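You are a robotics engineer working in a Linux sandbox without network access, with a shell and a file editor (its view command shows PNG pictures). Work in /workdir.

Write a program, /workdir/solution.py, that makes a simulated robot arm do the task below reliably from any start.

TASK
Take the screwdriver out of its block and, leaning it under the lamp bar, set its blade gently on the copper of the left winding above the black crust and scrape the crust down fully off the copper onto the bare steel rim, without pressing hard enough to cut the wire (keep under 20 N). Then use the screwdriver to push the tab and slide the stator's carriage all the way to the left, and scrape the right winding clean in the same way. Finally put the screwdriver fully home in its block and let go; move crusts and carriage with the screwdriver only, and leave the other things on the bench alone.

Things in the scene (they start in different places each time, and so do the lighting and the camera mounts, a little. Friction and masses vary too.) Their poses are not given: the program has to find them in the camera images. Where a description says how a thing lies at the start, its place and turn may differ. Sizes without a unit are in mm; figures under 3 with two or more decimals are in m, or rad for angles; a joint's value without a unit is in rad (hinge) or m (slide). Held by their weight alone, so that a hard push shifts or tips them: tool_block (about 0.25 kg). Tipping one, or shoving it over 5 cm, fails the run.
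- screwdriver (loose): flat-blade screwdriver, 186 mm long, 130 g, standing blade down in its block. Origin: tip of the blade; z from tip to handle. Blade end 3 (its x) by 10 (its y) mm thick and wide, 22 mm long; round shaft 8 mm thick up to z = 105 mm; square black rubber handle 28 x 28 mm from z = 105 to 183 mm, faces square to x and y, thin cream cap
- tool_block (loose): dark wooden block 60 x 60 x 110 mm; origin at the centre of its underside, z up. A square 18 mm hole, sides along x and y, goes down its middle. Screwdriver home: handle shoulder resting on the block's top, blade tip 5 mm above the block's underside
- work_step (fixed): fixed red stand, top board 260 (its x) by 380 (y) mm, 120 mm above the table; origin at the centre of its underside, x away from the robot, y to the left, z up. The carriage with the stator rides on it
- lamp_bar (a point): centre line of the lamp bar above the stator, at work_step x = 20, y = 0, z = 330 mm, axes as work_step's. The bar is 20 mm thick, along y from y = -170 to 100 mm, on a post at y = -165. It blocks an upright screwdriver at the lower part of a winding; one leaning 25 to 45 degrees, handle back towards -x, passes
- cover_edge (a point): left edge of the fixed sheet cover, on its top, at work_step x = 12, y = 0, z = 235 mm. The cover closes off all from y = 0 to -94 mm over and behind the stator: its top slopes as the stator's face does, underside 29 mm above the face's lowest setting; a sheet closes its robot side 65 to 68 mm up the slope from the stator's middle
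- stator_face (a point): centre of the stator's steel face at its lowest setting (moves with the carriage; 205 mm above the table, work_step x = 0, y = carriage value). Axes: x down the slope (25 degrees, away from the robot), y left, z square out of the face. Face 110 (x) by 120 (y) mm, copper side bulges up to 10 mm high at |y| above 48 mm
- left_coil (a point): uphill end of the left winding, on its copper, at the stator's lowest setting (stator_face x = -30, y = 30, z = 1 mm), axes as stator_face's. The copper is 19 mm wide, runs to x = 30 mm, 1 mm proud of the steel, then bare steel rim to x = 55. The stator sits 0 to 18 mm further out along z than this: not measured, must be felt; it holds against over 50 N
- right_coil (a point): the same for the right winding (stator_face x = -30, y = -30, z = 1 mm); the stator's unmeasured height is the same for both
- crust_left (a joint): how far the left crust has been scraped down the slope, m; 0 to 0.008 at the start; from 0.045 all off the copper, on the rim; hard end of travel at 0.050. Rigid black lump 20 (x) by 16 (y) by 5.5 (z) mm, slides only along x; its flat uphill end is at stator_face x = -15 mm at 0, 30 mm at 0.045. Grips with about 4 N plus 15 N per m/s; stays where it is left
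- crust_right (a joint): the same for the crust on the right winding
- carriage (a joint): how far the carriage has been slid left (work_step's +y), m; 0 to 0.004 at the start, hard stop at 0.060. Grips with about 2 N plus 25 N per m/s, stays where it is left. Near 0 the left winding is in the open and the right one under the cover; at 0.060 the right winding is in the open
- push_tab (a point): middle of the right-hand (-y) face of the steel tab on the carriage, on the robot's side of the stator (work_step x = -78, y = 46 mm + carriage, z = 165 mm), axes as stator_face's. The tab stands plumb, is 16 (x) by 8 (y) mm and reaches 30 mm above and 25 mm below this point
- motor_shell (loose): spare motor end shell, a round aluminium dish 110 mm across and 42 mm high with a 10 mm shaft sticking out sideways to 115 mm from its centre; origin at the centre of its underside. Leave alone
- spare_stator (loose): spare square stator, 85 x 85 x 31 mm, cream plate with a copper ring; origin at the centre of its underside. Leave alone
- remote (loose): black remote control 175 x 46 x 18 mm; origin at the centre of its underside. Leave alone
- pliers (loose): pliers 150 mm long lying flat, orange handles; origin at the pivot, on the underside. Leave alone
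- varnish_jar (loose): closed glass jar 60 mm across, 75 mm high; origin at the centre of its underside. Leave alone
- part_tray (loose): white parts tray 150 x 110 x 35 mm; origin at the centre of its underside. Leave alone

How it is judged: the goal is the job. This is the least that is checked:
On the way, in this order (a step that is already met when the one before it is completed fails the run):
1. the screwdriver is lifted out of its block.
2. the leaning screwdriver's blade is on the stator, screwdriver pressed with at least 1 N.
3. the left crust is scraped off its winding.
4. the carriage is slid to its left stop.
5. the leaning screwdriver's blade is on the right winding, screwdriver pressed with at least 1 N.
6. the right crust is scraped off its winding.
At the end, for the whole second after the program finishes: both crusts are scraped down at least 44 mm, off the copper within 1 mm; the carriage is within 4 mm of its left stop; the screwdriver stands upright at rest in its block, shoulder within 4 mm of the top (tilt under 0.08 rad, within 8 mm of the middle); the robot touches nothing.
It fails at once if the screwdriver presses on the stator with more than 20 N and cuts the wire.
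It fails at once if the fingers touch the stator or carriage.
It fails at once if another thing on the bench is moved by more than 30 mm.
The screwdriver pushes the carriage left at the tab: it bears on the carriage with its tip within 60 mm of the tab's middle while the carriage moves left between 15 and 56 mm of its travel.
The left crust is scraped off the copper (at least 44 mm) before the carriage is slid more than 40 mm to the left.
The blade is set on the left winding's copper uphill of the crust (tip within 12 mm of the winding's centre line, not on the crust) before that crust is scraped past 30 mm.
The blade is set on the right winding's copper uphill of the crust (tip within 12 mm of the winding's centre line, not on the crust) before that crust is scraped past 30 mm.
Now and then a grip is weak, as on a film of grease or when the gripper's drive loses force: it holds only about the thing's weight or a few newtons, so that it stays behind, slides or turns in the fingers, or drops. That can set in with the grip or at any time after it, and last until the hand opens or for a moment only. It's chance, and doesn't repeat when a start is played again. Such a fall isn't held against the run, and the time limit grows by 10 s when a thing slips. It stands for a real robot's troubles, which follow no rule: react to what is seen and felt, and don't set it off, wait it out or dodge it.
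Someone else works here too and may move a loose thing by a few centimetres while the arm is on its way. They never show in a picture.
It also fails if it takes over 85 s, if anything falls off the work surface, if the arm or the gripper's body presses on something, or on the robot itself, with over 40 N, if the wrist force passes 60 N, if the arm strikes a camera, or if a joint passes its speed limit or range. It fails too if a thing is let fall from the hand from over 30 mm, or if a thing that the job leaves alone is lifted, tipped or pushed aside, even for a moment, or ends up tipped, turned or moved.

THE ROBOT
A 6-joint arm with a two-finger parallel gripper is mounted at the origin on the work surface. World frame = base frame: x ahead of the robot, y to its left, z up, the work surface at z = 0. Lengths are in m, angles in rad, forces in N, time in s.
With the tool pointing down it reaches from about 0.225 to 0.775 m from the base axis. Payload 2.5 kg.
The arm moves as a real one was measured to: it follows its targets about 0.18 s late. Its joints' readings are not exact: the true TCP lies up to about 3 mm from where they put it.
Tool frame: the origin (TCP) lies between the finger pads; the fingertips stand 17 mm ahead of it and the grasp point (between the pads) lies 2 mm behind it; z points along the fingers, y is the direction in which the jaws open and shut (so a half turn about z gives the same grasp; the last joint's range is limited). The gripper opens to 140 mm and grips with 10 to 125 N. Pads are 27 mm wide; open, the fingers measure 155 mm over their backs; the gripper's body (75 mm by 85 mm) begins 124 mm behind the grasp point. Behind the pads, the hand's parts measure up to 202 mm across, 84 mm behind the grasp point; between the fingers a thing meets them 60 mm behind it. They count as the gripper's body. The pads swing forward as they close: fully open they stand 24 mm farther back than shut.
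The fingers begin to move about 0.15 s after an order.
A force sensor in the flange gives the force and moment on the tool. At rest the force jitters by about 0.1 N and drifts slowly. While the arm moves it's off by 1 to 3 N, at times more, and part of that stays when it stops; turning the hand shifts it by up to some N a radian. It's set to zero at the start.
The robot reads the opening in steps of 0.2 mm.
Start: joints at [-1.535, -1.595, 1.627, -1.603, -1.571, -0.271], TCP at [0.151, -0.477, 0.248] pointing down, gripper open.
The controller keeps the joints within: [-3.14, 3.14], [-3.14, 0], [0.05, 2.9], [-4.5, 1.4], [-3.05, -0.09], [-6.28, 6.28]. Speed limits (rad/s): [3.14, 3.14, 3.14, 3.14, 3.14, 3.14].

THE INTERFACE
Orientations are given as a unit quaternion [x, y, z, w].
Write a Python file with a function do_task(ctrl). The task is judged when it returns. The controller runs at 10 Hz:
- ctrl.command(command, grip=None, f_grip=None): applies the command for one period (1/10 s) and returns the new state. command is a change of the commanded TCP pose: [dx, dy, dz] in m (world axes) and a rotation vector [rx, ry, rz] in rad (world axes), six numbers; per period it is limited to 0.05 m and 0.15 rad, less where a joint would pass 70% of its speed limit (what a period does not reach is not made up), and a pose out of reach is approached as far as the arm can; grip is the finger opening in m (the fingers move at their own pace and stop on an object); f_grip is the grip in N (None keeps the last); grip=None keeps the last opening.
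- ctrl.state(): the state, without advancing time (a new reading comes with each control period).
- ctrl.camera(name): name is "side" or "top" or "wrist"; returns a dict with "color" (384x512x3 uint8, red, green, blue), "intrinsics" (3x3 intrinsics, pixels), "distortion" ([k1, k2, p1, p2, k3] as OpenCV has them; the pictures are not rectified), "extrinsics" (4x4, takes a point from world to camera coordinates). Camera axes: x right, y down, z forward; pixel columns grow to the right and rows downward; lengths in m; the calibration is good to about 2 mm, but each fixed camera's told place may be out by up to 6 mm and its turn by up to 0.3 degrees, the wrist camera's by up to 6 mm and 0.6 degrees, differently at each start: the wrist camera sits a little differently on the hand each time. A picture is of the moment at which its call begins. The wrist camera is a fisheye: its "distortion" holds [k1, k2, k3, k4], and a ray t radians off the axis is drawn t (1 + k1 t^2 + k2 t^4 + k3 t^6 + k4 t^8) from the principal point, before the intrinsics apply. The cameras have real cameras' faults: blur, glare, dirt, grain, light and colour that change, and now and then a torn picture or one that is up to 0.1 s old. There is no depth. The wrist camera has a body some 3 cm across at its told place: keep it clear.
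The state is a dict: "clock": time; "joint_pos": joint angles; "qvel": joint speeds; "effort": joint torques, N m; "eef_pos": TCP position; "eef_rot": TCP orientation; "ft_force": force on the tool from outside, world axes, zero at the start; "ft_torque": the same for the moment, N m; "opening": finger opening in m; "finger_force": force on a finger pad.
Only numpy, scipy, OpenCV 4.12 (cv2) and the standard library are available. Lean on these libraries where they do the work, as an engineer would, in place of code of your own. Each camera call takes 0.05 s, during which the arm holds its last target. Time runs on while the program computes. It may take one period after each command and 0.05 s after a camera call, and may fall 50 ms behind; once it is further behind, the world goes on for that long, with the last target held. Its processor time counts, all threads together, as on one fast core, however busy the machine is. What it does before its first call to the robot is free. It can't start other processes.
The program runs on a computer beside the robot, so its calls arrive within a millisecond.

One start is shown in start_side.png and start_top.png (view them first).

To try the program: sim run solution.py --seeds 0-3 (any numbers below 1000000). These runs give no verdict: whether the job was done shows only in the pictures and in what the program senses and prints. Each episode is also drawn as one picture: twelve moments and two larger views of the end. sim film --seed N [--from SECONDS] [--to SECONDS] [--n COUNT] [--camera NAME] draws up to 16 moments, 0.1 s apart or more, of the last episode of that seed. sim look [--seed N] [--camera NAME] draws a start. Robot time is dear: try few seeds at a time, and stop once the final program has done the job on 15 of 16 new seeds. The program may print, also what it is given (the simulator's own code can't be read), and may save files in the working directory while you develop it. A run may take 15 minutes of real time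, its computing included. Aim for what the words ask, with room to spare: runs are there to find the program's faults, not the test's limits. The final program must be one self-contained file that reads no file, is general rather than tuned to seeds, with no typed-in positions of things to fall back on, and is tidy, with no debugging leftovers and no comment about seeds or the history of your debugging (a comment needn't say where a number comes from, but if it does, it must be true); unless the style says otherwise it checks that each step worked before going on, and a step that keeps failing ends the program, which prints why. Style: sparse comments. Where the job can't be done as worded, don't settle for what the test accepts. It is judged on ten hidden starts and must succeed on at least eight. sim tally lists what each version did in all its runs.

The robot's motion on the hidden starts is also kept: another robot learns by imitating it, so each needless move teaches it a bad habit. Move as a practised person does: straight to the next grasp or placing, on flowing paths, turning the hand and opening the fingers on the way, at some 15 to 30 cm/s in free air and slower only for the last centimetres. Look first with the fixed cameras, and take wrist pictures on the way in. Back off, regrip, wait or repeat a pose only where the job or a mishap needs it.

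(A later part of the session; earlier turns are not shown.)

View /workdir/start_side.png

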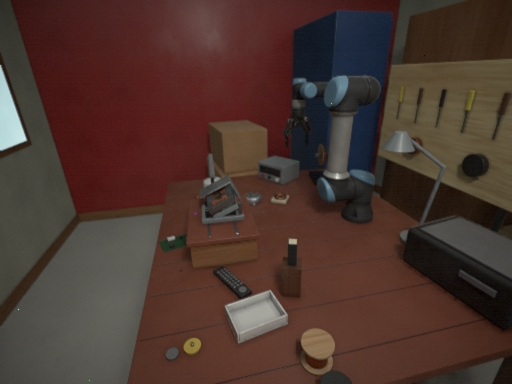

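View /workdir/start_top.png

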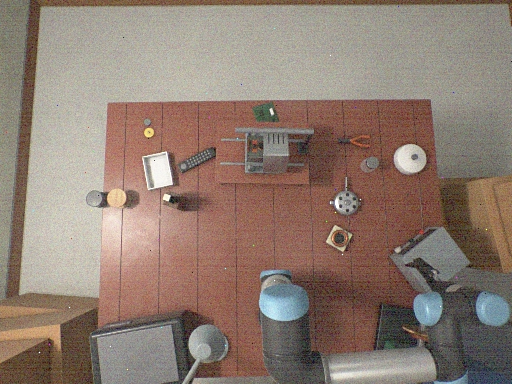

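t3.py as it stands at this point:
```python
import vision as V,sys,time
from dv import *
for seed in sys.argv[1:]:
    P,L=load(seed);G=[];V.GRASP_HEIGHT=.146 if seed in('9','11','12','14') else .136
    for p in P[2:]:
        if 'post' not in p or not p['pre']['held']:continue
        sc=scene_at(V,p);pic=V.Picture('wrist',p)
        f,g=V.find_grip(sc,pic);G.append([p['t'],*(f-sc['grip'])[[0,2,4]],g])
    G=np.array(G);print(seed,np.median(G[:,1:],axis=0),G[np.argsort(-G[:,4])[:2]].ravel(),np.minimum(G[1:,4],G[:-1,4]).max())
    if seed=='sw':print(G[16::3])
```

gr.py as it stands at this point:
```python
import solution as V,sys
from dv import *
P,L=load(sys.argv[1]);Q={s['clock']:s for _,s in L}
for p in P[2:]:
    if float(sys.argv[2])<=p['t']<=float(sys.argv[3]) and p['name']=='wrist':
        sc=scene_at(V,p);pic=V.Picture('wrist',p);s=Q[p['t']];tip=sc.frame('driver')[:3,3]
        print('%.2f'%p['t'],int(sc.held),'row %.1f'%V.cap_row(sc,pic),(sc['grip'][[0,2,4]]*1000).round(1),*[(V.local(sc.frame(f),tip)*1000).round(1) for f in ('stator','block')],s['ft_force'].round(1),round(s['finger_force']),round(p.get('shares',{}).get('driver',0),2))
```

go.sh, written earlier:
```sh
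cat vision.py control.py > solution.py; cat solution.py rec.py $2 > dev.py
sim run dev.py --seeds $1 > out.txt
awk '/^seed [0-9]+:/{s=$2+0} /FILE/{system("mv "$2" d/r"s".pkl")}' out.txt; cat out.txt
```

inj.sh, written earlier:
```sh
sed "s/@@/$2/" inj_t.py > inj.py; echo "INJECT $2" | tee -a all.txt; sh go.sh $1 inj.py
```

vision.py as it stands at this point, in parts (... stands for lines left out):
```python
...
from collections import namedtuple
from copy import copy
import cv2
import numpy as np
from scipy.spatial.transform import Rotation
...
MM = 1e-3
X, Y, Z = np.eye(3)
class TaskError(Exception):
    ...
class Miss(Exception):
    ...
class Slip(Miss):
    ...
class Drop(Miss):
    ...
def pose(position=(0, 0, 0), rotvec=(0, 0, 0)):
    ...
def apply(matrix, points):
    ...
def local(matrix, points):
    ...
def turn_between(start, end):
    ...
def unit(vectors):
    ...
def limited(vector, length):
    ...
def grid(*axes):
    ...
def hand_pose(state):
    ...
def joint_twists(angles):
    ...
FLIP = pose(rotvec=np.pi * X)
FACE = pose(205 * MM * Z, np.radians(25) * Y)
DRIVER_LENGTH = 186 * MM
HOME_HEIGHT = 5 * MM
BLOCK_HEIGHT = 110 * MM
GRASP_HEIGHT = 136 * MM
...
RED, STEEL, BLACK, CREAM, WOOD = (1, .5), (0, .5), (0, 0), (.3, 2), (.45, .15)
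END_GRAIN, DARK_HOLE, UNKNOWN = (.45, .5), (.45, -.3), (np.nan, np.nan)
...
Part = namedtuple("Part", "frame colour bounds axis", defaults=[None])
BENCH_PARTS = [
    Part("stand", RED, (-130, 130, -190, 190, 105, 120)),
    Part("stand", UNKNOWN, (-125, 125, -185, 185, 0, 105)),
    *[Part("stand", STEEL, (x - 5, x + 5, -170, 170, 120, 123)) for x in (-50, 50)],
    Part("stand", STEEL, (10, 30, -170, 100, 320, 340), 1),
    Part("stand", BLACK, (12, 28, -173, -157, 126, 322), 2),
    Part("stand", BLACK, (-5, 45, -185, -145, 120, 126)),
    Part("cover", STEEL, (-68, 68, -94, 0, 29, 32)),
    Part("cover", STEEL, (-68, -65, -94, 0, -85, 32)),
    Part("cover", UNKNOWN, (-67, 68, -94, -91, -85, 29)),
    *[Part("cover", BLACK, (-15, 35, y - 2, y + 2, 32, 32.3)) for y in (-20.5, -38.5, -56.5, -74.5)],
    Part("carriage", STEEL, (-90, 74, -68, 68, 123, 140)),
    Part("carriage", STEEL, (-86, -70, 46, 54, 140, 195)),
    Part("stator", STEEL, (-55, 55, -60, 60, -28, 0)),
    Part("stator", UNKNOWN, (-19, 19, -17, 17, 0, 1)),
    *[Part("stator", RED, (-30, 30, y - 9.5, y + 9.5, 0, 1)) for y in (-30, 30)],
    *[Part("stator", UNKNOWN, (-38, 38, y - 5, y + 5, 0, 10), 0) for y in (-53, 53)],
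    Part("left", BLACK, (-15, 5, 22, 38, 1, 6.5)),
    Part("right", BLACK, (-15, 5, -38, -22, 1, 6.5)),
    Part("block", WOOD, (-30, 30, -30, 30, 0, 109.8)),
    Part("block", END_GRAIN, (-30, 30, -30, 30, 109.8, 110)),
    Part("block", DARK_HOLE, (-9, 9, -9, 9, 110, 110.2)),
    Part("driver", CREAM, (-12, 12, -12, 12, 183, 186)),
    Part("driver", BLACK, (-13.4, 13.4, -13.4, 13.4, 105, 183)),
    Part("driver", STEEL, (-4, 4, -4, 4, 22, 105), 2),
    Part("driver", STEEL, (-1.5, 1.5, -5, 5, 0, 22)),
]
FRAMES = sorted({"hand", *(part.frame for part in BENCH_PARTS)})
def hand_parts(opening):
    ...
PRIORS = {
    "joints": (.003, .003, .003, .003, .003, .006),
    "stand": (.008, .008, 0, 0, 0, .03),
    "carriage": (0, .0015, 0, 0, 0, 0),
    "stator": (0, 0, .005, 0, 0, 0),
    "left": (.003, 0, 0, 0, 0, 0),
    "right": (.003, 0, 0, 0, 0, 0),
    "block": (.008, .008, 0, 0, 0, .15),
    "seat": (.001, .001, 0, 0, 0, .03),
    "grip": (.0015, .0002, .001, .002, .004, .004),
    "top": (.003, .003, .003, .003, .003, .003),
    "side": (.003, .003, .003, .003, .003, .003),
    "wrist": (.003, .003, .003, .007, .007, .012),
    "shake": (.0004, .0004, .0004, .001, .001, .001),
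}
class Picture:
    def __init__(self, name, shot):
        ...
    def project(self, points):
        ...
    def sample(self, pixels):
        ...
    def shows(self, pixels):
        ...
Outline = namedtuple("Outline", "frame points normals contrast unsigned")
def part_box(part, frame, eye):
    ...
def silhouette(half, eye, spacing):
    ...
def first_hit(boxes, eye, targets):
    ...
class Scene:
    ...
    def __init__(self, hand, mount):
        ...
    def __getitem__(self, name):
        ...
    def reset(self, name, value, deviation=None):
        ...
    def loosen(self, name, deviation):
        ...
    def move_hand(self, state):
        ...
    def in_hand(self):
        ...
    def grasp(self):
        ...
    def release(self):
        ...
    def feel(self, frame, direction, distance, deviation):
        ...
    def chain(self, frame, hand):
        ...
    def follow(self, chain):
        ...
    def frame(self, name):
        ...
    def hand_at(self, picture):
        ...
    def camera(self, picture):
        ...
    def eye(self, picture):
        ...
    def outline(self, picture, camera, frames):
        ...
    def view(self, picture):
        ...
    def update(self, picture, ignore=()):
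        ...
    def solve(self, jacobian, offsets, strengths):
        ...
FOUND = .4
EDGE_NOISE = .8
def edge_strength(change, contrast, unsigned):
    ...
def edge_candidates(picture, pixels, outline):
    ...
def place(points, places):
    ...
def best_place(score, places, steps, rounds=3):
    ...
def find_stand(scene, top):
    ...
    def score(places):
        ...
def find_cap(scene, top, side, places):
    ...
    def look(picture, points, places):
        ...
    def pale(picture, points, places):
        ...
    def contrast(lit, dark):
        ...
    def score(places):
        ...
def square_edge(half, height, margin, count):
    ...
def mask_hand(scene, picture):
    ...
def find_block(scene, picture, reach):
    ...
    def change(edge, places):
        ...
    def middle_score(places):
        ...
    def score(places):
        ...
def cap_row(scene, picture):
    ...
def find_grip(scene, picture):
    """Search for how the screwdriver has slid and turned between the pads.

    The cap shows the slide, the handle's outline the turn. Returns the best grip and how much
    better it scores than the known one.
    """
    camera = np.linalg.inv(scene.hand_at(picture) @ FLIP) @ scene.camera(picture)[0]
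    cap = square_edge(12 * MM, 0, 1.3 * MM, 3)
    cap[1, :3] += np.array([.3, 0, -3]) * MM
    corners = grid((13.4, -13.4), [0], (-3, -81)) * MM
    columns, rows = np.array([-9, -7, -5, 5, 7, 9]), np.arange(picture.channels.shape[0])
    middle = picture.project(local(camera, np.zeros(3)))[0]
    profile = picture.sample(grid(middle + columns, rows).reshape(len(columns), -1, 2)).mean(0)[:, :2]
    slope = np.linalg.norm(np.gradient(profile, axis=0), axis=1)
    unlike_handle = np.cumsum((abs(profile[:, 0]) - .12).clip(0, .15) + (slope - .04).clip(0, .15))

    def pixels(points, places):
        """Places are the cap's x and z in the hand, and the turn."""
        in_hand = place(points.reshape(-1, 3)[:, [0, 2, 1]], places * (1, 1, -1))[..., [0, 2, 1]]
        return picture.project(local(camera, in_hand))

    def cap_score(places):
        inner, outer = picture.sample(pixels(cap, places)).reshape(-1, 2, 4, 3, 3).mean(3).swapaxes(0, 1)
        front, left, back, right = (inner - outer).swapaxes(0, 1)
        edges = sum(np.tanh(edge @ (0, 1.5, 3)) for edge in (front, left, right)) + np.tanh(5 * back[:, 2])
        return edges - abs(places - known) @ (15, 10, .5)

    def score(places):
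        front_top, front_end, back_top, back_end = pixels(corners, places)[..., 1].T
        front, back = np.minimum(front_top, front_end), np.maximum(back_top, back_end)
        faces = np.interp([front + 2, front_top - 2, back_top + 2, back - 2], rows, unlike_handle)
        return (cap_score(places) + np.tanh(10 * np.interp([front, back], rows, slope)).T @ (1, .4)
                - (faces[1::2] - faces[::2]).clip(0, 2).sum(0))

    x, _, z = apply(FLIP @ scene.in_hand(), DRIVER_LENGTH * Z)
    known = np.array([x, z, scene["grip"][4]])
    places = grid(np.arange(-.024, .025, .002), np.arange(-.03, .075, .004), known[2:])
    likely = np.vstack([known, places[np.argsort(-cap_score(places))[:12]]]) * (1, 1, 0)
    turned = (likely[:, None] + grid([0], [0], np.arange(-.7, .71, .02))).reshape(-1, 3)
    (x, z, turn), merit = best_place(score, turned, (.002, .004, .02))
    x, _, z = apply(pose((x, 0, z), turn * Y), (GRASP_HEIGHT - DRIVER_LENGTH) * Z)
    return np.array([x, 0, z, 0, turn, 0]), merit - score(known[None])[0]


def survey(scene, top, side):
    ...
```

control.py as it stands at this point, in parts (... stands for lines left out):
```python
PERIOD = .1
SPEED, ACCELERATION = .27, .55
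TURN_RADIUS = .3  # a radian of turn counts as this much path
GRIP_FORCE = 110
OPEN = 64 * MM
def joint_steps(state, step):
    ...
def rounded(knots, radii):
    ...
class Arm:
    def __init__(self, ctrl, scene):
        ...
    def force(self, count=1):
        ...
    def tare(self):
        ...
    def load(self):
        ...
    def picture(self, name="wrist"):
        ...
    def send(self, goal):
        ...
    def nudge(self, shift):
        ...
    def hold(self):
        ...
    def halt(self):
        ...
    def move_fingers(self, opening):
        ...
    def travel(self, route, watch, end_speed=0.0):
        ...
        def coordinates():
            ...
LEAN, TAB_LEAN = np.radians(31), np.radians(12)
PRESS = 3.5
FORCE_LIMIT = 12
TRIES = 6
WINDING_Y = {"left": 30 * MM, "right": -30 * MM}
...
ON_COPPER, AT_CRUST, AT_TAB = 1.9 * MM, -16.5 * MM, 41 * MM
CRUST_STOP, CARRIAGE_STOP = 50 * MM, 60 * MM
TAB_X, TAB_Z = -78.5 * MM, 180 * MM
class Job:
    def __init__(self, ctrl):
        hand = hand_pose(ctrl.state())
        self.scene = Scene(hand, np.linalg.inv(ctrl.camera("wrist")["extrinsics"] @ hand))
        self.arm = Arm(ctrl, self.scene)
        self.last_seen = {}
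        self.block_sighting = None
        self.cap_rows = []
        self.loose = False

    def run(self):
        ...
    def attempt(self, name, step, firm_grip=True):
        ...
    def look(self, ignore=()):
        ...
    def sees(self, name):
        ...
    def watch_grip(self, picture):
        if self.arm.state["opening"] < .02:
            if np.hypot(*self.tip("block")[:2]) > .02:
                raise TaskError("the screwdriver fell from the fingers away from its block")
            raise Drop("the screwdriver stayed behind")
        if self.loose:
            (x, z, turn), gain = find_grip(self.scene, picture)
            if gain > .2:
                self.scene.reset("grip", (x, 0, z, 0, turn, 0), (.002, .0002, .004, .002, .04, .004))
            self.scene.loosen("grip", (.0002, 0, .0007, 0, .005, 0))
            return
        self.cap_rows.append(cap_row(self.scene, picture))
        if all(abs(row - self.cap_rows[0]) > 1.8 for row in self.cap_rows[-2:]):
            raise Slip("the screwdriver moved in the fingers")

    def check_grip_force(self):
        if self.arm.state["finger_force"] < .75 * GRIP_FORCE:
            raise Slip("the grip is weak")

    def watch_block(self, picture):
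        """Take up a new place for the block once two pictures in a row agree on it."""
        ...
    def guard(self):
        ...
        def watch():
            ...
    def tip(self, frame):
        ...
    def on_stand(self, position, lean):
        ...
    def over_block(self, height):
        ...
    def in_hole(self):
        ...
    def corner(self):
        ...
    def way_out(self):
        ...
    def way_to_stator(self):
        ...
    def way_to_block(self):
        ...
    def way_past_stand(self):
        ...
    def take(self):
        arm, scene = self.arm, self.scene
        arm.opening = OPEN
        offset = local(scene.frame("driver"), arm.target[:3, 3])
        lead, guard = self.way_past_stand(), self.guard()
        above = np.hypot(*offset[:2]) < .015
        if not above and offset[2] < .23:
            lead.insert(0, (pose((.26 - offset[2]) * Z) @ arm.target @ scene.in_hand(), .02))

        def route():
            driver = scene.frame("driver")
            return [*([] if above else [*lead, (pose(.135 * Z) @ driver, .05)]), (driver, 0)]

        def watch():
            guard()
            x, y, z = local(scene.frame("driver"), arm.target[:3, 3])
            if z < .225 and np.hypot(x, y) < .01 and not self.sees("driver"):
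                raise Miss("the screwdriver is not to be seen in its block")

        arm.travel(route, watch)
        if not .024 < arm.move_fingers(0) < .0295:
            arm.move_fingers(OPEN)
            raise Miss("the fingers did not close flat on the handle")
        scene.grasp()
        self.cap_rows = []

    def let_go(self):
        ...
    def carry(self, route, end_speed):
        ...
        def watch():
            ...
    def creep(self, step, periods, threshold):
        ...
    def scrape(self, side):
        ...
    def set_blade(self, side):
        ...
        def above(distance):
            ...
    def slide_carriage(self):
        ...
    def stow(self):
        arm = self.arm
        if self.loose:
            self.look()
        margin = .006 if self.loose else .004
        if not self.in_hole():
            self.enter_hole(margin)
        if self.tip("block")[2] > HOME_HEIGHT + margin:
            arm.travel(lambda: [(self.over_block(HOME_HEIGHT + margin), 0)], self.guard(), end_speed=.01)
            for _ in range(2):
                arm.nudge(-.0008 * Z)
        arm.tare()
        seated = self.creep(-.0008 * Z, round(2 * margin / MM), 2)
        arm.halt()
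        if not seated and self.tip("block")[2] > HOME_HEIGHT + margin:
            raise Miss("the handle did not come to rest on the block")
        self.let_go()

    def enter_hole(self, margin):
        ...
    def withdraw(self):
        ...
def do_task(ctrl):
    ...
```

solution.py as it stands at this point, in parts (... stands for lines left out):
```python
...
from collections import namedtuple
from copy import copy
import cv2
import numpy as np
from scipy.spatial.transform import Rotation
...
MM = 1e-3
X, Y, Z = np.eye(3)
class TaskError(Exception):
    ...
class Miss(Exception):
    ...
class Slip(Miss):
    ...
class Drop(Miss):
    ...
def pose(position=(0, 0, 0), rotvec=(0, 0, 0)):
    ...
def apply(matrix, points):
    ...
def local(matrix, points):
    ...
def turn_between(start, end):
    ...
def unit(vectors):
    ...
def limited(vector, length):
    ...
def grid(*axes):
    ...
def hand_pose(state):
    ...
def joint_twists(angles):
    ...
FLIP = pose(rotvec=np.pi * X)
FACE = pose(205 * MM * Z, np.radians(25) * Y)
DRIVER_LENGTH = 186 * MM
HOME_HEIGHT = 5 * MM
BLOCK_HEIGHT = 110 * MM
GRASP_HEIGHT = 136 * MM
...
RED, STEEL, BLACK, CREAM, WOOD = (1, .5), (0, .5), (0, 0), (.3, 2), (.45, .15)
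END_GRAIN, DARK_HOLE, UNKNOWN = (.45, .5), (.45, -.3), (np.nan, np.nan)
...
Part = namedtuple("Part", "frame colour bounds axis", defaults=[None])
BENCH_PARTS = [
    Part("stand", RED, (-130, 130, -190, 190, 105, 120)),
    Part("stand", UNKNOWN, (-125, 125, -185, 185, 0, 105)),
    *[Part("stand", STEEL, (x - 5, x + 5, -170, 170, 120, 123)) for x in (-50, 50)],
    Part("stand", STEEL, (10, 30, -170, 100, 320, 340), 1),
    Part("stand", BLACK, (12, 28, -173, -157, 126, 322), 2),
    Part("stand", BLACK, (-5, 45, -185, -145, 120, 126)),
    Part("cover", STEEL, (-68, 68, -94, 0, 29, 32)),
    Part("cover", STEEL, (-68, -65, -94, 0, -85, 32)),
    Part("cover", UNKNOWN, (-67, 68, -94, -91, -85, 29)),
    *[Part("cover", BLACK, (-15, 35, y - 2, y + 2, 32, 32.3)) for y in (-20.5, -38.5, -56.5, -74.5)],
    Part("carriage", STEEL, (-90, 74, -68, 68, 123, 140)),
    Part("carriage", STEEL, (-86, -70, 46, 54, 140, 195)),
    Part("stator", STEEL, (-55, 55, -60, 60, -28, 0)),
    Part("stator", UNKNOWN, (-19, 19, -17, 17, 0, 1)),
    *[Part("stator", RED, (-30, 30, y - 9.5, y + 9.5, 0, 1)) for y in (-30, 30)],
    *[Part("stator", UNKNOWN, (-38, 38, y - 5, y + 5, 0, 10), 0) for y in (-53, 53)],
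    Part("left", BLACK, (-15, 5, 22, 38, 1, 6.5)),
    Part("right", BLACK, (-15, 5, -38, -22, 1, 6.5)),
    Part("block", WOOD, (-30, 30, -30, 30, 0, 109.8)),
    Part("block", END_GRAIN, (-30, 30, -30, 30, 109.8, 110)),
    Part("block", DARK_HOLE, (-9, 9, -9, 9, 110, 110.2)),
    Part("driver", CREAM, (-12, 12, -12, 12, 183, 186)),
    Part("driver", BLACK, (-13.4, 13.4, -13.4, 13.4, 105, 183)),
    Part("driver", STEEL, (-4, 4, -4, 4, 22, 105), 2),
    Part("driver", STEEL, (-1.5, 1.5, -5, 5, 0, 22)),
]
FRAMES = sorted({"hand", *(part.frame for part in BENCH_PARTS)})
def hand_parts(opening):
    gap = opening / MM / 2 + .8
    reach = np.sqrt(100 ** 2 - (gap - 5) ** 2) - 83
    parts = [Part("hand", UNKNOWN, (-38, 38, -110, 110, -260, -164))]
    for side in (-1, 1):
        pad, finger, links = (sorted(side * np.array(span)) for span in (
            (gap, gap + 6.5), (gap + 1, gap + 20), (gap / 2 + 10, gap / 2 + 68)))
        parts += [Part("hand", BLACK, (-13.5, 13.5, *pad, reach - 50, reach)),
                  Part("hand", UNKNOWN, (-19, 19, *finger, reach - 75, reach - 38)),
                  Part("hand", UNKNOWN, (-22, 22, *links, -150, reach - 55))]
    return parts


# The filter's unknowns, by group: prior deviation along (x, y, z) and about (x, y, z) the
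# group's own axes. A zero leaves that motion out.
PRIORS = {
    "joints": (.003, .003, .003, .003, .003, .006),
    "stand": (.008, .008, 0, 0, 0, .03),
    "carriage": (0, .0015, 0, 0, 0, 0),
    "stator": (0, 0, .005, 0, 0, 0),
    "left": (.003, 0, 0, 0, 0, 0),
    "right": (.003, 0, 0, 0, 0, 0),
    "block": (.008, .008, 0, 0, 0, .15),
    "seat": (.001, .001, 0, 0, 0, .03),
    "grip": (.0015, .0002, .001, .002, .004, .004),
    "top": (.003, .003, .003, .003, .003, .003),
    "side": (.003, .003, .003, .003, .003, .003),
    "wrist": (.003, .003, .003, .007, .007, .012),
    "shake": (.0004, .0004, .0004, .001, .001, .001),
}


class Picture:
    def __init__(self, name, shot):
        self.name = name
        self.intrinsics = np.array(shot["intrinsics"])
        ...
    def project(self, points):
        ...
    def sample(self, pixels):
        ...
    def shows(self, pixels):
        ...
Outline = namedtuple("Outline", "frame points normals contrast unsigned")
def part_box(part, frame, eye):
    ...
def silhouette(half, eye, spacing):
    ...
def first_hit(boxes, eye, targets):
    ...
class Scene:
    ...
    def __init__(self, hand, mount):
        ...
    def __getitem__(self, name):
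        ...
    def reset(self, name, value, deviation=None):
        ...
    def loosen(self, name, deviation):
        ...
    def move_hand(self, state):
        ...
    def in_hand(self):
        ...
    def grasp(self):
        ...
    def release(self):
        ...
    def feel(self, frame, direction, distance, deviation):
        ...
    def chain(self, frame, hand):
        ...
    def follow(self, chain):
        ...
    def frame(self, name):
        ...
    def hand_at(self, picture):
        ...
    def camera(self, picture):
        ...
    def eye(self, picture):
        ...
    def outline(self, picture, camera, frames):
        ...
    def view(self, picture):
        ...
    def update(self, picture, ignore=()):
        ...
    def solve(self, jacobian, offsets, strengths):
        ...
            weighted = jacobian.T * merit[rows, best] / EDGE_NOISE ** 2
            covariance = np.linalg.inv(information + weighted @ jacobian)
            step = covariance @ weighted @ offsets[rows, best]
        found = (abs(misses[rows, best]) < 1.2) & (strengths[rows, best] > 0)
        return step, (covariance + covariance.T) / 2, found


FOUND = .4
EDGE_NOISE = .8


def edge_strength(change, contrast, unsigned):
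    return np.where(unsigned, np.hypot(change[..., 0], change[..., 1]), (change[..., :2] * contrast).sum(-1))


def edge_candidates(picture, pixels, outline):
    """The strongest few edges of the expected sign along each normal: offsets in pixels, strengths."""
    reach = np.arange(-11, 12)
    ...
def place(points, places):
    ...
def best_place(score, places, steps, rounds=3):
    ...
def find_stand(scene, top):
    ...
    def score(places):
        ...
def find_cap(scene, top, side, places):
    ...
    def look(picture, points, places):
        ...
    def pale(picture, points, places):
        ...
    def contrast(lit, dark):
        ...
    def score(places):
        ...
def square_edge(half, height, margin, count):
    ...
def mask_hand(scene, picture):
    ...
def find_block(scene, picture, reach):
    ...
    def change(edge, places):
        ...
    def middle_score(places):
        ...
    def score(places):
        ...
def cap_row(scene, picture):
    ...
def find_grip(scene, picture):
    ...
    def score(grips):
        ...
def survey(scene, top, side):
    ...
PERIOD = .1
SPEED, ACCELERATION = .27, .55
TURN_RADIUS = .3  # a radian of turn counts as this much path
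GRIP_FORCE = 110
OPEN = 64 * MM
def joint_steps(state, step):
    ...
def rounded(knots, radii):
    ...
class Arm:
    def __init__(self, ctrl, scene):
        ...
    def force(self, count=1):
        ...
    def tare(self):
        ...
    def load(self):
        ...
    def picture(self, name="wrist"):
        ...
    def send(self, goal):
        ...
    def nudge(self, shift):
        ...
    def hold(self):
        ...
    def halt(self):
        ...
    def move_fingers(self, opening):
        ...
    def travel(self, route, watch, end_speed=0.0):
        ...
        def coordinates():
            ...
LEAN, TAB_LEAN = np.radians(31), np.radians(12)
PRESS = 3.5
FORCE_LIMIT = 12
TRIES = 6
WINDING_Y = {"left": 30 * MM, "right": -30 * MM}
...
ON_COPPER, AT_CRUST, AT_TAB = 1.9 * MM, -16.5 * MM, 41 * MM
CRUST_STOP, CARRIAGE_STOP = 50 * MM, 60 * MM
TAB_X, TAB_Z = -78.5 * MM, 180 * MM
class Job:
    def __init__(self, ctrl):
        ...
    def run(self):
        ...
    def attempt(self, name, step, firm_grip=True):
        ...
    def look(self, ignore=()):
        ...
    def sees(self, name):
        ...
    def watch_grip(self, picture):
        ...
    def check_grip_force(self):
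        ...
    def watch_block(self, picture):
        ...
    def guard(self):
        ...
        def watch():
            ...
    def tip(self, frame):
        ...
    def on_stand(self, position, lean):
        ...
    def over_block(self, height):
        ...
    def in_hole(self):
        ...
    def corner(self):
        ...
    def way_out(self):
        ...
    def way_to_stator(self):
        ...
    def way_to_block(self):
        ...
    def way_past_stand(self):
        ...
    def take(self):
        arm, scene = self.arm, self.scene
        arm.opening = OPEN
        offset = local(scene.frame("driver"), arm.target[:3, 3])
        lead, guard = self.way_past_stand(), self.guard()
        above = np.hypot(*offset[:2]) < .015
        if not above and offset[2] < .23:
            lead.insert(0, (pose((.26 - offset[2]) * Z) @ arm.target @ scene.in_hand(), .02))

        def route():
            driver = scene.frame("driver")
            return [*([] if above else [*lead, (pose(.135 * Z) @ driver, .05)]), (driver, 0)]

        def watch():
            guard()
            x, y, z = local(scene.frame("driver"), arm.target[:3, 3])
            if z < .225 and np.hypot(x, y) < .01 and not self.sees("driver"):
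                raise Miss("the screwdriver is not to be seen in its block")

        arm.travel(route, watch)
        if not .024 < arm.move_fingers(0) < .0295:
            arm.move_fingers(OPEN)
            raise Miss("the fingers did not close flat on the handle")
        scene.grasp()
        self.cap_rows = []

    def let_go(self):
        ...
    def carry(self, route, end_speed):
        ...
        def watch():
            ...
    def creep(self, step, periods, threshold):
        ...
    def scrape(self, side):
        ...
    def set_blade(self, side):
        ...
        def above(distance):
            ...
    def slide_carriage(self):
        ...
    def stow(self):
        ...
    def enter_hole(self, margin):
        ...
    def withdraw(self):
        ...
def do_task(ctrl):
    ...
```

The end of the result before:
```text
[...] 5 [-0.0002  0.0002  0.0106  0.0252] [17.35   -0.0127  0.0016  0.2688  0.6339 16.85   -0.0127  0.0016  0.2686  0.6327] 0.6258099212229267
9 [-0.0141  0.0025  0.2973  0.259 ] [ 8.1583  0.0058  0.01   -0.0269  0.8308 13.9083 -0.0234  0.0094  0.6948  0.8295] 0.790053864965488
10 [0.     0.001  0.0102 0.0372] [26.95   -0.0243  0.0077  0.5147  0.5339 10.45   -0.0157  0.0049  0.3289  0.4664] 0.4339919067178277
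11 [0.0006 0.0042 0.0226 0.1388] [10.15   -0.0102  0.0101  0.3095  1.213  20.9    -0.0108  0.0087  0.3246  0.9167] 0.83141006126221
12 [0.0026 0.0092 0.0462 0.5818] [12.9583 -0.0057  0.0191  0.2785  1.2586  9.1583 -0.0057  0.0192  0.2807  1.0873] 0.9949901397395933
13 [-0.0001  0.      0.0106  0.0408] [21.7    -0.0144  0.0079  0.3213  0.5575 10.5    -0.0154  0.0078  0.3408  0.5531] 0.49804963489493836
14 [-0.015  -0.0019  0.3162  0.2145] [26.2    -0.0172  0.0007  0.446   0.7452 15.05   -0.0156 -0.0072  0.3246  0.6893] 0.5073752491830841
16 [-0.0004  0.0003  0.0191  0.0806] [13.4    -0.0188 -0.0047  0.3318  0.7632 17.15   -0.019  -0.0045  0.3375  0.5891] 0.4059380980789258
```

```bash
cd /workdir; python3 - <<'E'
s=open('vision.py').read()
a=s.index("        return (cap_score(places) + np.tanh(10");b=s.index("    x, _, z = apply(FLIP @ scene.in_hand()")
s=s[:a]+'''        outline = np.tanh(10 * np.interp([front, back], rows, slope)).T @ (.5, .3)
        beyond, within = np.interp([front - 2, front + 2], rows, profile[:, 0])
        on_red = np.tanh(5 * (beyond - within - .04).clip(0))
        return cap_score(places) + outline + 1.5 * on_red - (faces[1::2] - faces[::2]).clip(0, 2).sum(0)

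'''+s[b:]
open('vision.py','w').write(s)
s=open('control.py').read()
a=s.index("        if self.loose:\n            (x, z, turn)");b=s.index("    def check_grip_force")
s=s[:a]+'''        grip, gain = find_grip(self.scene, picture)
        if self.loose:
            if gain > .9:
                self.scene.reset("grip", grip, (.002, .0002, .004, .002, .03, .004))
            self.scene.loosen("grip", (.0003, 0, .0007, 0, .006, 0))
            return
        row = cap_row(self.scene, picture)
        self.firm_row = self.firm_row or row
        self.doubts = self.doubts + 1 if gain > 1.5 or abs(row - self.firm_row) > 1.8 else 0
        if self.doubts > 1:
            raise Slip("the screwdriver moved in the fingers")

'''+s[b:]
s=s.replace("self.cap_rows = []","self.firm_row, self.doubts = None, 0")
open('control.py','w').write(s)
E
python3 t3.py sw sl 5 9 10 11 12 13 14 16;  sh inj.sh 0 6.0,99,.027965;  python3 gr.py 0 6 16 | awk 'NR%3==0'
```

```text
sw [-0.0125 -0.      0.2318  2.9744] [ 8.55   -0.0126 -0.0018  0.237   3.9899  9.45   -0.0123 -0.001   0.2311  3.9829] 3.976889080486005
[[ 6.3    -0.0003  0.0002  0.0052  0.0319]
 [ 6.75    0.0025  0.0002 -0.0276  1.1208]
 [ 7.35   -0.0125  0.0001  0.2535  0.5006]
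 [ 7.8    -0.0124 -0.002   0.2358  3.2975]
 [ 8.25   -0.0125 -0.0017  0.2388  3.7376]
 [ 8.7    -0.0127 -0.0006  0.241   3.9432]
 [ 9.15   -0.0127 -0.0018  0.2385  3.6292]
 [ 9.6    -0.0128 -0.0014  0.2324  3.9769]
 [10.05   -0.0125 -0.0003  0.2403  3.8675]
 [11.1    -0.0128 -0.0007  0.2395  3.838 ]
 [11.65   -0.0124 -0.0017  0.2243  3.7881]
 [12.1    -0.0135  0.0019  0.2713  3.1253]]
sl [-0.      0.0001  0.0103  0.0712] [ 4.35    0.0004 -0.0058  0.0201  3.7859 20.5     0.0114 -0.0738  0.1508  3.1887] 1.105661383808505
5 [ 0.0004  0.0003 -0.001   0.0285] [ 8.55    0.0048  0.0017 -0.0852  1.4225 19.45    0.0061  0.0046 -0.0961  1.4187] 0.541248890822164
9 [0.0017 0.0042 0.0165 0.2458] [ 8.1583  0.0052  0.009  -0.0194  1.3321 19.0083  0.0097  0.0103 -0.1454  1.2869] 1.037375093922452
10 [0.0003 0.001  0.0115 0.0957] [25.15    0.0043  0.0017 -0.0655  1.2754 18.7     0.0047  0.0032 -0.0629  1.1057] 0.9348430761622417
11 [0.0019 0.0054 0.0202 0.1496] [24.6     0.0102  0.0098 -0.1458  1.1742 18.15    0.0107  0.0115 -0.1421  1.1142] 0.9803662589844557
12 [0.0031 0.0101 0.0353 0.6647] [24.8083  0.0055  0.0115 -0.006   1.8366  6.0583  0.0024  0.0095  0.0587  1.7951] 1.5296707595688583
13 [-0.0001  0.      0.0047  0.0503] [18.15    0.0075  0.0042 -0.1307  0.915  17.7     0.0136  0.0071 -0.2331  0.6988] 0.5130908944134975
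14 [0.0001 0.0001 0.0113 0.0847] [ 8.7     0.005   0.0071 -0.0326  1.4024 19.55    0.0098  0.0133 -0.1056  1.1717] 0.4462651933011217
16 [0.0004 0.0003 0.0005 0.0497] [13.4     0.0085  0.004  -0.1457  0.8009  7.2     0.0045  0.0023 -0.0557  0.7203] 0.2173794754033853
INJECT 6.0,99,.027965
seed 0: ran (42.71 s, 0.21 s of it while the program computed)
  peaks : {'wrist_N': 11.05, 'joint_speed': 0.37}
    6.9 s, scraping the left winding: the screwdriver moved in the fingers
      leave 7.0 [-65.4  29.9 215.1]
    touch 19.5 [-20.5  29.9   2. ] crust 0.0063 0.004 h 0.0107
      leave 23.3 [35.3 30.2  1.4]
      leave 27.6 [-80.2 102.  179.8]
    touch 30.4 [-20.8 -30.1   1.7] crust 0.0484 0.0037 h 0.011
      leave 34.2 [ 35.2 -29.6   1.6]
    Both windings are scraped and the screwdriver is home.
    grip 0.7:63.9/0 3.5:54.0/0 3.6:29.2/1 3.7:26.6/107 6.3:27.0/76 6.5:28.0/2 13.6:38.0/0 13.7:62.1/0 13.8:63.9/0 14.9:54.0/0 15.1:29.2/0 15.2:26.6/107 40.0:36.5/0 40.1:61.3/0 40.2:63.9/0
    FILE d/r_567348.pkl end 41.15
1 run
6.30 1 row 218.9 [0.6 0.4 4.8] [-87.8  -9.4  48. ] [169.8 237.9 294.8] [-6.3 -3.3 -2.2] 76 0.98
6.75 1 row 217.1 [0.6 0.3 5.1] [-45.   29.6  24.5] [211.4 262.6 255.6] [-4.3 -2.1 -3.5] 1 0.5
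7.20 1 row 215.1 [-11.6   0.2 296.8] [-62.6  29.  -30.4] [175.  277.  213.4] [-3.9 -1.5 -4.1] 1 1.0
7.65 1 row 215.1 [ -7.9   0.1 223.4] [-90.9  27.8   8.7] [166.2 279.2 260.9] [-5.4 -2.4 -4.5] 1 0.83
8.10 1 row 215.1 [ -3.8   2.3 154.1] [-92.9 -22.8  57.2] [164.1 225.2 305.7] [-4.2 -0.3 -3.9] 1 0.77
8.55 1 row 215.2 [ -9.1  -0.3 248.5] [-114.  -120.2   14. ] [ 92.  149.6 275.5] [-4.1 -1.1 -4.1] 1 0.98
9.00 1 row 215.1 [ -9.1   0.2 250.9] [-113.6 -205.9  -14.2] [ 48.5  74.9 249.8] [-5.5 -2.7 -1.9] 1 0.98
9.45 1 row 215.0 [ -9.3  -0.3 255.2] [-104.3 -275.6  -62.3] [ 10.6  15.1 202.2] [-5.3 -3.3 -0.7] 1 0.96
9.90 1 row 215.9 [ -9.7  -1.1 252.9] [ -82.  -293.5 -118.8] [  0.4  -0.  141.7] [-6.6 -3.1 -2.9] 1 0.92
10.35 1 row 215.8 [ -9.6  -1.  248.2] [ -74.7 -293.5 -134. ] [  0.6  -0.1 124.8] [-5.8 -4.  -2.5] 1 0.96
11.40 1 row 215.8 [ -9.9  -0.8 254. ] [ -66.3 -294.  -154.4] [ -0.6  -0.1 102.7] [-5.9 -3.7 -2.5] 1 0.98
11.95 1 row 215.8 [ -9.9  -0.7 253.4] [ -51.7 -294.2 -184.8] [-0.3 -0.5 69. ] [-4.4 -4.1 -1.8] 1 1.0
12.40 1 row 215.8 [ -9.9  -0.4 253.7] [ -30.8 -293.9 -230.1] [-0.5 -0.2 19.2] [-6.6 -3.2 -3.4] 1 1.0
13.95 0 row 216.1 [ -9.8  -0.2 253.5] [ -25.3 -294.1 -243.1] [-1.1 -0.5  5. ] [-6.9 -3.5 -0.8] 0 0.78
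14.40 0 row 217.9 [ -9.8  -0.1 253.5] [ -25.2 -294.  -243.1] [-1.1 -0.4  5. ] [-5.4 -4.3 -0.5] 0 0.81
15.35 1 row 219.1 [ 0.1 -0.2  0.9] [ -25.3 -294.2 -243. ] [-0.8 -0.2  5. ] [-5.8 -3.8 -2.1] 107 1.0
15.80 1 row 219.1 [ 0.  -0.3  1.8] [ -40.8 -294.1 -209.7] [-0.7 -0.1 41.8] [-5.8 -2.7 -3.7] 107 1.0
```

```bash
cd /workdir; python3 - <<'E'
s=open('control.py').read()
for a,b in [("if gain > .9:","if gain > 1.3:"),("if gain > 1.5 or","if gain > 2.1 or"),
("        arm.opening = OPEN\n        offset","        arm.opening = OPEN\n        self.look()\n        offset"),
("above = np.hypot(*offset[:2]) < .015",'above = np.hypot(*offset[:2]) < .02 and self.sees("driver")')]:
    assert a in s,a; s=s.replace(a,b)
open('control.py','w').write(s)
s=open('vision.py').read()
s=s.replace("FOUND = .4\nEDGE_NOISE = .8\n\n\n","")
s=s.replace('''    "shake": (.0004, .0004, .0004, .001, .001, .001),
}
''','''    "shake": (.0004, .0004, .0004, .001, .001, .001),
}
EDGE_NOISE = .8  # pixels
FOUND = .4  # a thing counts as seen with this share of its edges


# ---------------------------------------------------------------- tracking
''').replace("# group's own axes. A zero leaves that motion out.","# group's own axes; a zero leaves that motion out. \"joints\" holds the six readings' offsets,\n# \"seat\" and \"grip\" the screwdriver in block and hand, \"shake\" the hand in a single picture.")
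s=s.replace("# ---------------------------------------------------------------- tracking\n\n\n","# ---------------------------------------------------------------- tracking\n\n")
open('vision.py','w').write(s)
E
cat vision.py control.py > solution.py; wc -l solution.py; sed -n '/^class Arm/,/^class Job/p' solution.py; sh go.sh 100-105
```

```text
1124 solution.py
class Arm:
    def __init__(self, ctrl, scene):
        self.ctrl, self.scene = ctrl, scene
        self.state = ctrl.state()
        self.target = hand_pose(self.state)
        scene.move_hand(self.state)
        self.forces = [np.zeros(3)]
        self.free_force = np.zeros(3)
        self.opening = None
        self.speed = 0.0
        self.interval = PERIOD

    def force(self, count=1):
        return np.median(self.forces[-count:], axis=0)

    def tare(self):
        self.free_force = self.force(3)

    def load(self):
        return self.force() - self.free_force

    def picture(self, name="wrist"):
        return Picture(name, self.ctrl.camera(name))

    def send(self, goal):
        """Command one period towards a hand pose, no further than the controller will accept."""
        step = np.r_[goal[:3, 3] - self.target[:3, 3], turn_between(self.target, goal)]
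        step /= max(1, np.linalg.norm(step[:3]) / .048, np.linalg.norm(step[3:]) / .145,
                    abs(joint_steps(self.state, step)).max() / .17)
        position = self.target[:3, 3] + step[:3]
        self.target = pose(rotvec=step[3:]) @ self.target
        self.target[:3, 3] = position
        state = self.ctrl.command(step, self.opening, GRIP_FORCE)
        self.interval = state["clock"] - self.state["clock"]
        self.state = state
        self.forces.append(np.array(state["ft_force"]))
        self.scene.move_hand(state)

    def nudge(self, shift):
        self.send(pose(shift) @ self.target)
        self.speed = np.linalg.norm(shift) / PERIOD

    def hold(self):
        self.nudge(np.zeros(3))

    def halt(self):
        """Stop; if the tool is pressing, take back the part of the order that it has not yet followed."""
        ahead = self.target[:3, 3] - self.state["eef_pos"]
        self.nudge(-ahead if self.load() @ unit(ahead) < -2 else np.zeros(3))
        self.speed = 0.0

    def move_fingers(self, opening):
        """Wait until the fingers are there or have stopped on something; returns their opening."""
        self.opening = opening
        for period in range(15):
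            before = self.state["opening"]
            self.hold()
            now = self.state["opening"]
            if abs(now - opening) < .005 or period > 2 and abs(now - before) < .0005:
                break
        return now

    def travel(self, route, watch, end_speed=0.0):
        """Flow along route(), a list of (pose, corner radius) that is asked for anew each period.

        The poses are the screwdriver's, held or imagined in the hand. watch() is called on the way.
        """
        in_hand = self.scene.in_hand()
        start = self.target @ in_hand

        def coordinates():
            correction = np.linalg.inv(self.scene.in_hand()) @ in_hand
            poses = [start] + [waypoint @ correction for waypoint, _ in route()]
            return np.array([np.r_[p[:3, 3], TURN_RADIUS * turn_between(start, p)] for p in poses])

        knots, radii, progress = coordinates(), [radius for _, radius in route()], 0.0
        for _ in range(150):
            change = coordinates() - knots
            knots += [limited(.6 * row, .015) for row in change]
            path = rounded(knots, radii)
            index = np.arange(len(path))
            arc = np.r_[0, np.cumsum(np.linalg.norm(np.diff(path, axis=0), axis=1) + 1e-9)]
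            done = np.interp(progress, index, arc)
            interval = min(self.interval, 1.5 * PERIOD)
            gain = ACCELERATION * interval
            braking = np.sqrt(end_speed ** 2 + ACCELERATION * (arc[-1] - done) + gain ** 2 / 16) - gain / 4
            shifted = np.linalg.norm(change[-1]) > .005 + .1 * (arc[-1] - done)
            wanted = self.speed / 2 if shifted else min(SPEED, self.speed + gain)
            self.speed = min(wanted, max(braking, .015))
            done = min(done + self.speed * interval, arc[-1])
            progress = np.interp(done, arc, index)
            point = np.array([np.interp(progress, index, column) for column in path.T])
            goal = pose(rotvec=point[3:] / TURN_RADIUS) @ start
            goal[:3, 3] = point[:3]
            goal = goal @ np.linalg.inv(in_hand)
            self.send(goal)
            watch()
            if done == arc[-1] and not shifted and np.allclose(self.target, goal, atol=1e-4):
                return
        raise TaskError("the arm cannot follow its route")


# ---------------------------------------------------------------- the job

LEAN, TAB_LEAN = np.radians(31), np.radians(12)
PRESS = 3.5
FORCE_LIMIT = 12
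TRIES = 6
WINDING_Y = {"left": 30 * MM, "right": -30 * MM}
# Where the blade's middle is when it lies on the copper, meets a crust at 0, meets the tab at 0.
ON_COPPER, AT_CRUST, AT_TAB = 1.9 * MM, -16.5 * MM, 41 * MM
CRUST_STOP, CARRIAGE_STOP = 50 * MM, 60 * MM
TAB_X, TAB_Z = -78.5 * MM, 180 * MM


class Job:
seed 100: ran (32.68 s, 0.13 s of it while the program computed)
  peaks : {'wrist_N': 9.67, 'joint_speed': 0.37}
    touch 10.5 [-20.   29.4   1.3] crust 0.0049 0.0023 h 0.0028
      leave 14.1 [34.5 29.6  0.7]
      leave 18.2 [-80.2 101.5 179.6]
    touch 21.1 [-22.2 -30.2   1.8] crust 0.0467 0.0007 h 0.0029
      leave 24.6 [ 33.7 -29.9   1.3]
    Both windings are scraped and the screwdriver is home.
    grip 0.8:63.9/0 5.7:54.0/0 5.8:29.2/0 5.8:26.6/107 30.1:36.5/0 30.2:61.3/0 30.3:63.9/0
    FILE d/r_501812.pkl end 31.2
seed 101: ran (30.09 s, 0.14 s of it while the program computed)
  peaks : {'wrist_N': 10.62, 'joint_speed': 0.35}
    touch 8.0 [-20.7  29.6   2.4] crust 0.0042 0.004 h 0.0145
      leave 11.4 [34.2 29.7  1.5]
      leave 15.6 [-80.  101.8 179.7]
    touch 18.4 [-21.3 -30.1   2.5] crust 0.0478 0.0049 h 0.0147
      leave 21.9 [ 34.4 -29.8   1.8]
    Both windings are scraped and the screwdriver is home.
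    grip 0.8:63.9/0 3.4:54.0/0 3.5:29.2/0 3.6:26.6/107 27.5:36.5/0 27.6:61.3/0 27.7:63.9/0
    FILE d/r_752869.pkl end 28.6
seed 102: ran (31.98 s, 0.13 s of it while the program computed)
  peaks : {'wrist_N': 9.82, 'joint_speed': 0.36}
    touch 8.7 [-19.6  29.6   0.8] crust 0.0046 0.004 h 0.0084
      leave 12.6 [35.8 29.7  0.8]
      leave 16.6 [-79.8 101.2 179.7]
    touch 19.6 [-18.  -30.2   1. ] crust 0.0475 0.0079 h 0.0086
      leave 23.4 [ 35.5 -29.9   0.7]
    Both windings are scraped and the screwdriver is home.
    grip 0.8:63.9/0 3.7:54.0/0 3.8:29.2/0 3.9:26.6/107 29.4:36.3/0 29.5:61.3/0 29.6:63.9/0
    FILE d/r_631477.pkl end 30.5
seed 103: ran (33.04 s, 0.14 s of it while the program computed)
  peaks : {'wrist_N': 13.11, 'joint_speed': 0.36}
    touch 10.6 [-19.7  29.7   0.9] crust 0.0046 0.003 h 0.0007
      leave 14.1 [34.2 29.8  0.6]
      leave 18.2 [-79.9 101.4 179.7]
    touch 21.1 [-21.4 -30.    1.3] crust 0.0469 0.0025 h 0.0007
      leave 24.8 [ 34.3 -29.8   0.8]
    Both windings are scraped and the screwdriver is home.
    grip 0.8:63.9/0 5.5:54.0/0 5.6:29.2/0 5.7:26.4/107 30.4:36.3/0 30.6:61.3/0 30.6:63.9/0
    FILE d/r_708908.pkl end 31.55
seed 104: ran (32.07 s, 0.12 s of it while the program computed)
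  peaks : {'wrist_N': 15.04, 'joint_speed': 0.36}
    touch 9.4 [-18.5  29.4   1. ] crust 0.0063 0.004 h 0.0145
      leave 13.2 [35.8 29.5  0.6]
      leave 17.4 [-80.1 101.6 179.5]
    touch 20.3 [-19.3 -30.2   1.5] crust 0.0476 0.0064 h 0.0144
      leave 24.1 [ 35.8 -29.8   1.1]
    Both windings are scraped and the screwdriver is home.
    grip 0.8:63.9/0 4.9:54.0/0 5.0:29.2/0 5.1:26.6/107 29.5:36.5/0 29.6:61.3/0 29.7:63.9/0
    FILE d/r_498108.pkl end 30.6
seed 105: ran (31.33 s, 0.13 s of it while the program computed)
  peaks : {'wrist_N': 15.91, 'joint_speed': 0.37}
    touch 8.3 [-23.3  29.6   3.4] crust 0.0036 0.004 h 0.0102
      leave 11.9 [34.1 29.9  2.2]
      leave 16.1 [-80.  101.8 179.4]
    touch 18.9 [-20.8 -30.    2.6] crust 0.0482 0.0059 h 0.0108
      leave 22.4 [ 34.5 -29.6   2. ]
    Both windings are scraped and the screwdriver is home.
    grip 0.8:63.9/0 3.4:54.0/0 3.5:29.2/1 3.6:26.6/107 28.8:36.5/0 28.9:61.3/0 28.9:63.9/0
    FILE d/r_796515.pkl end 29.85
6 run
```

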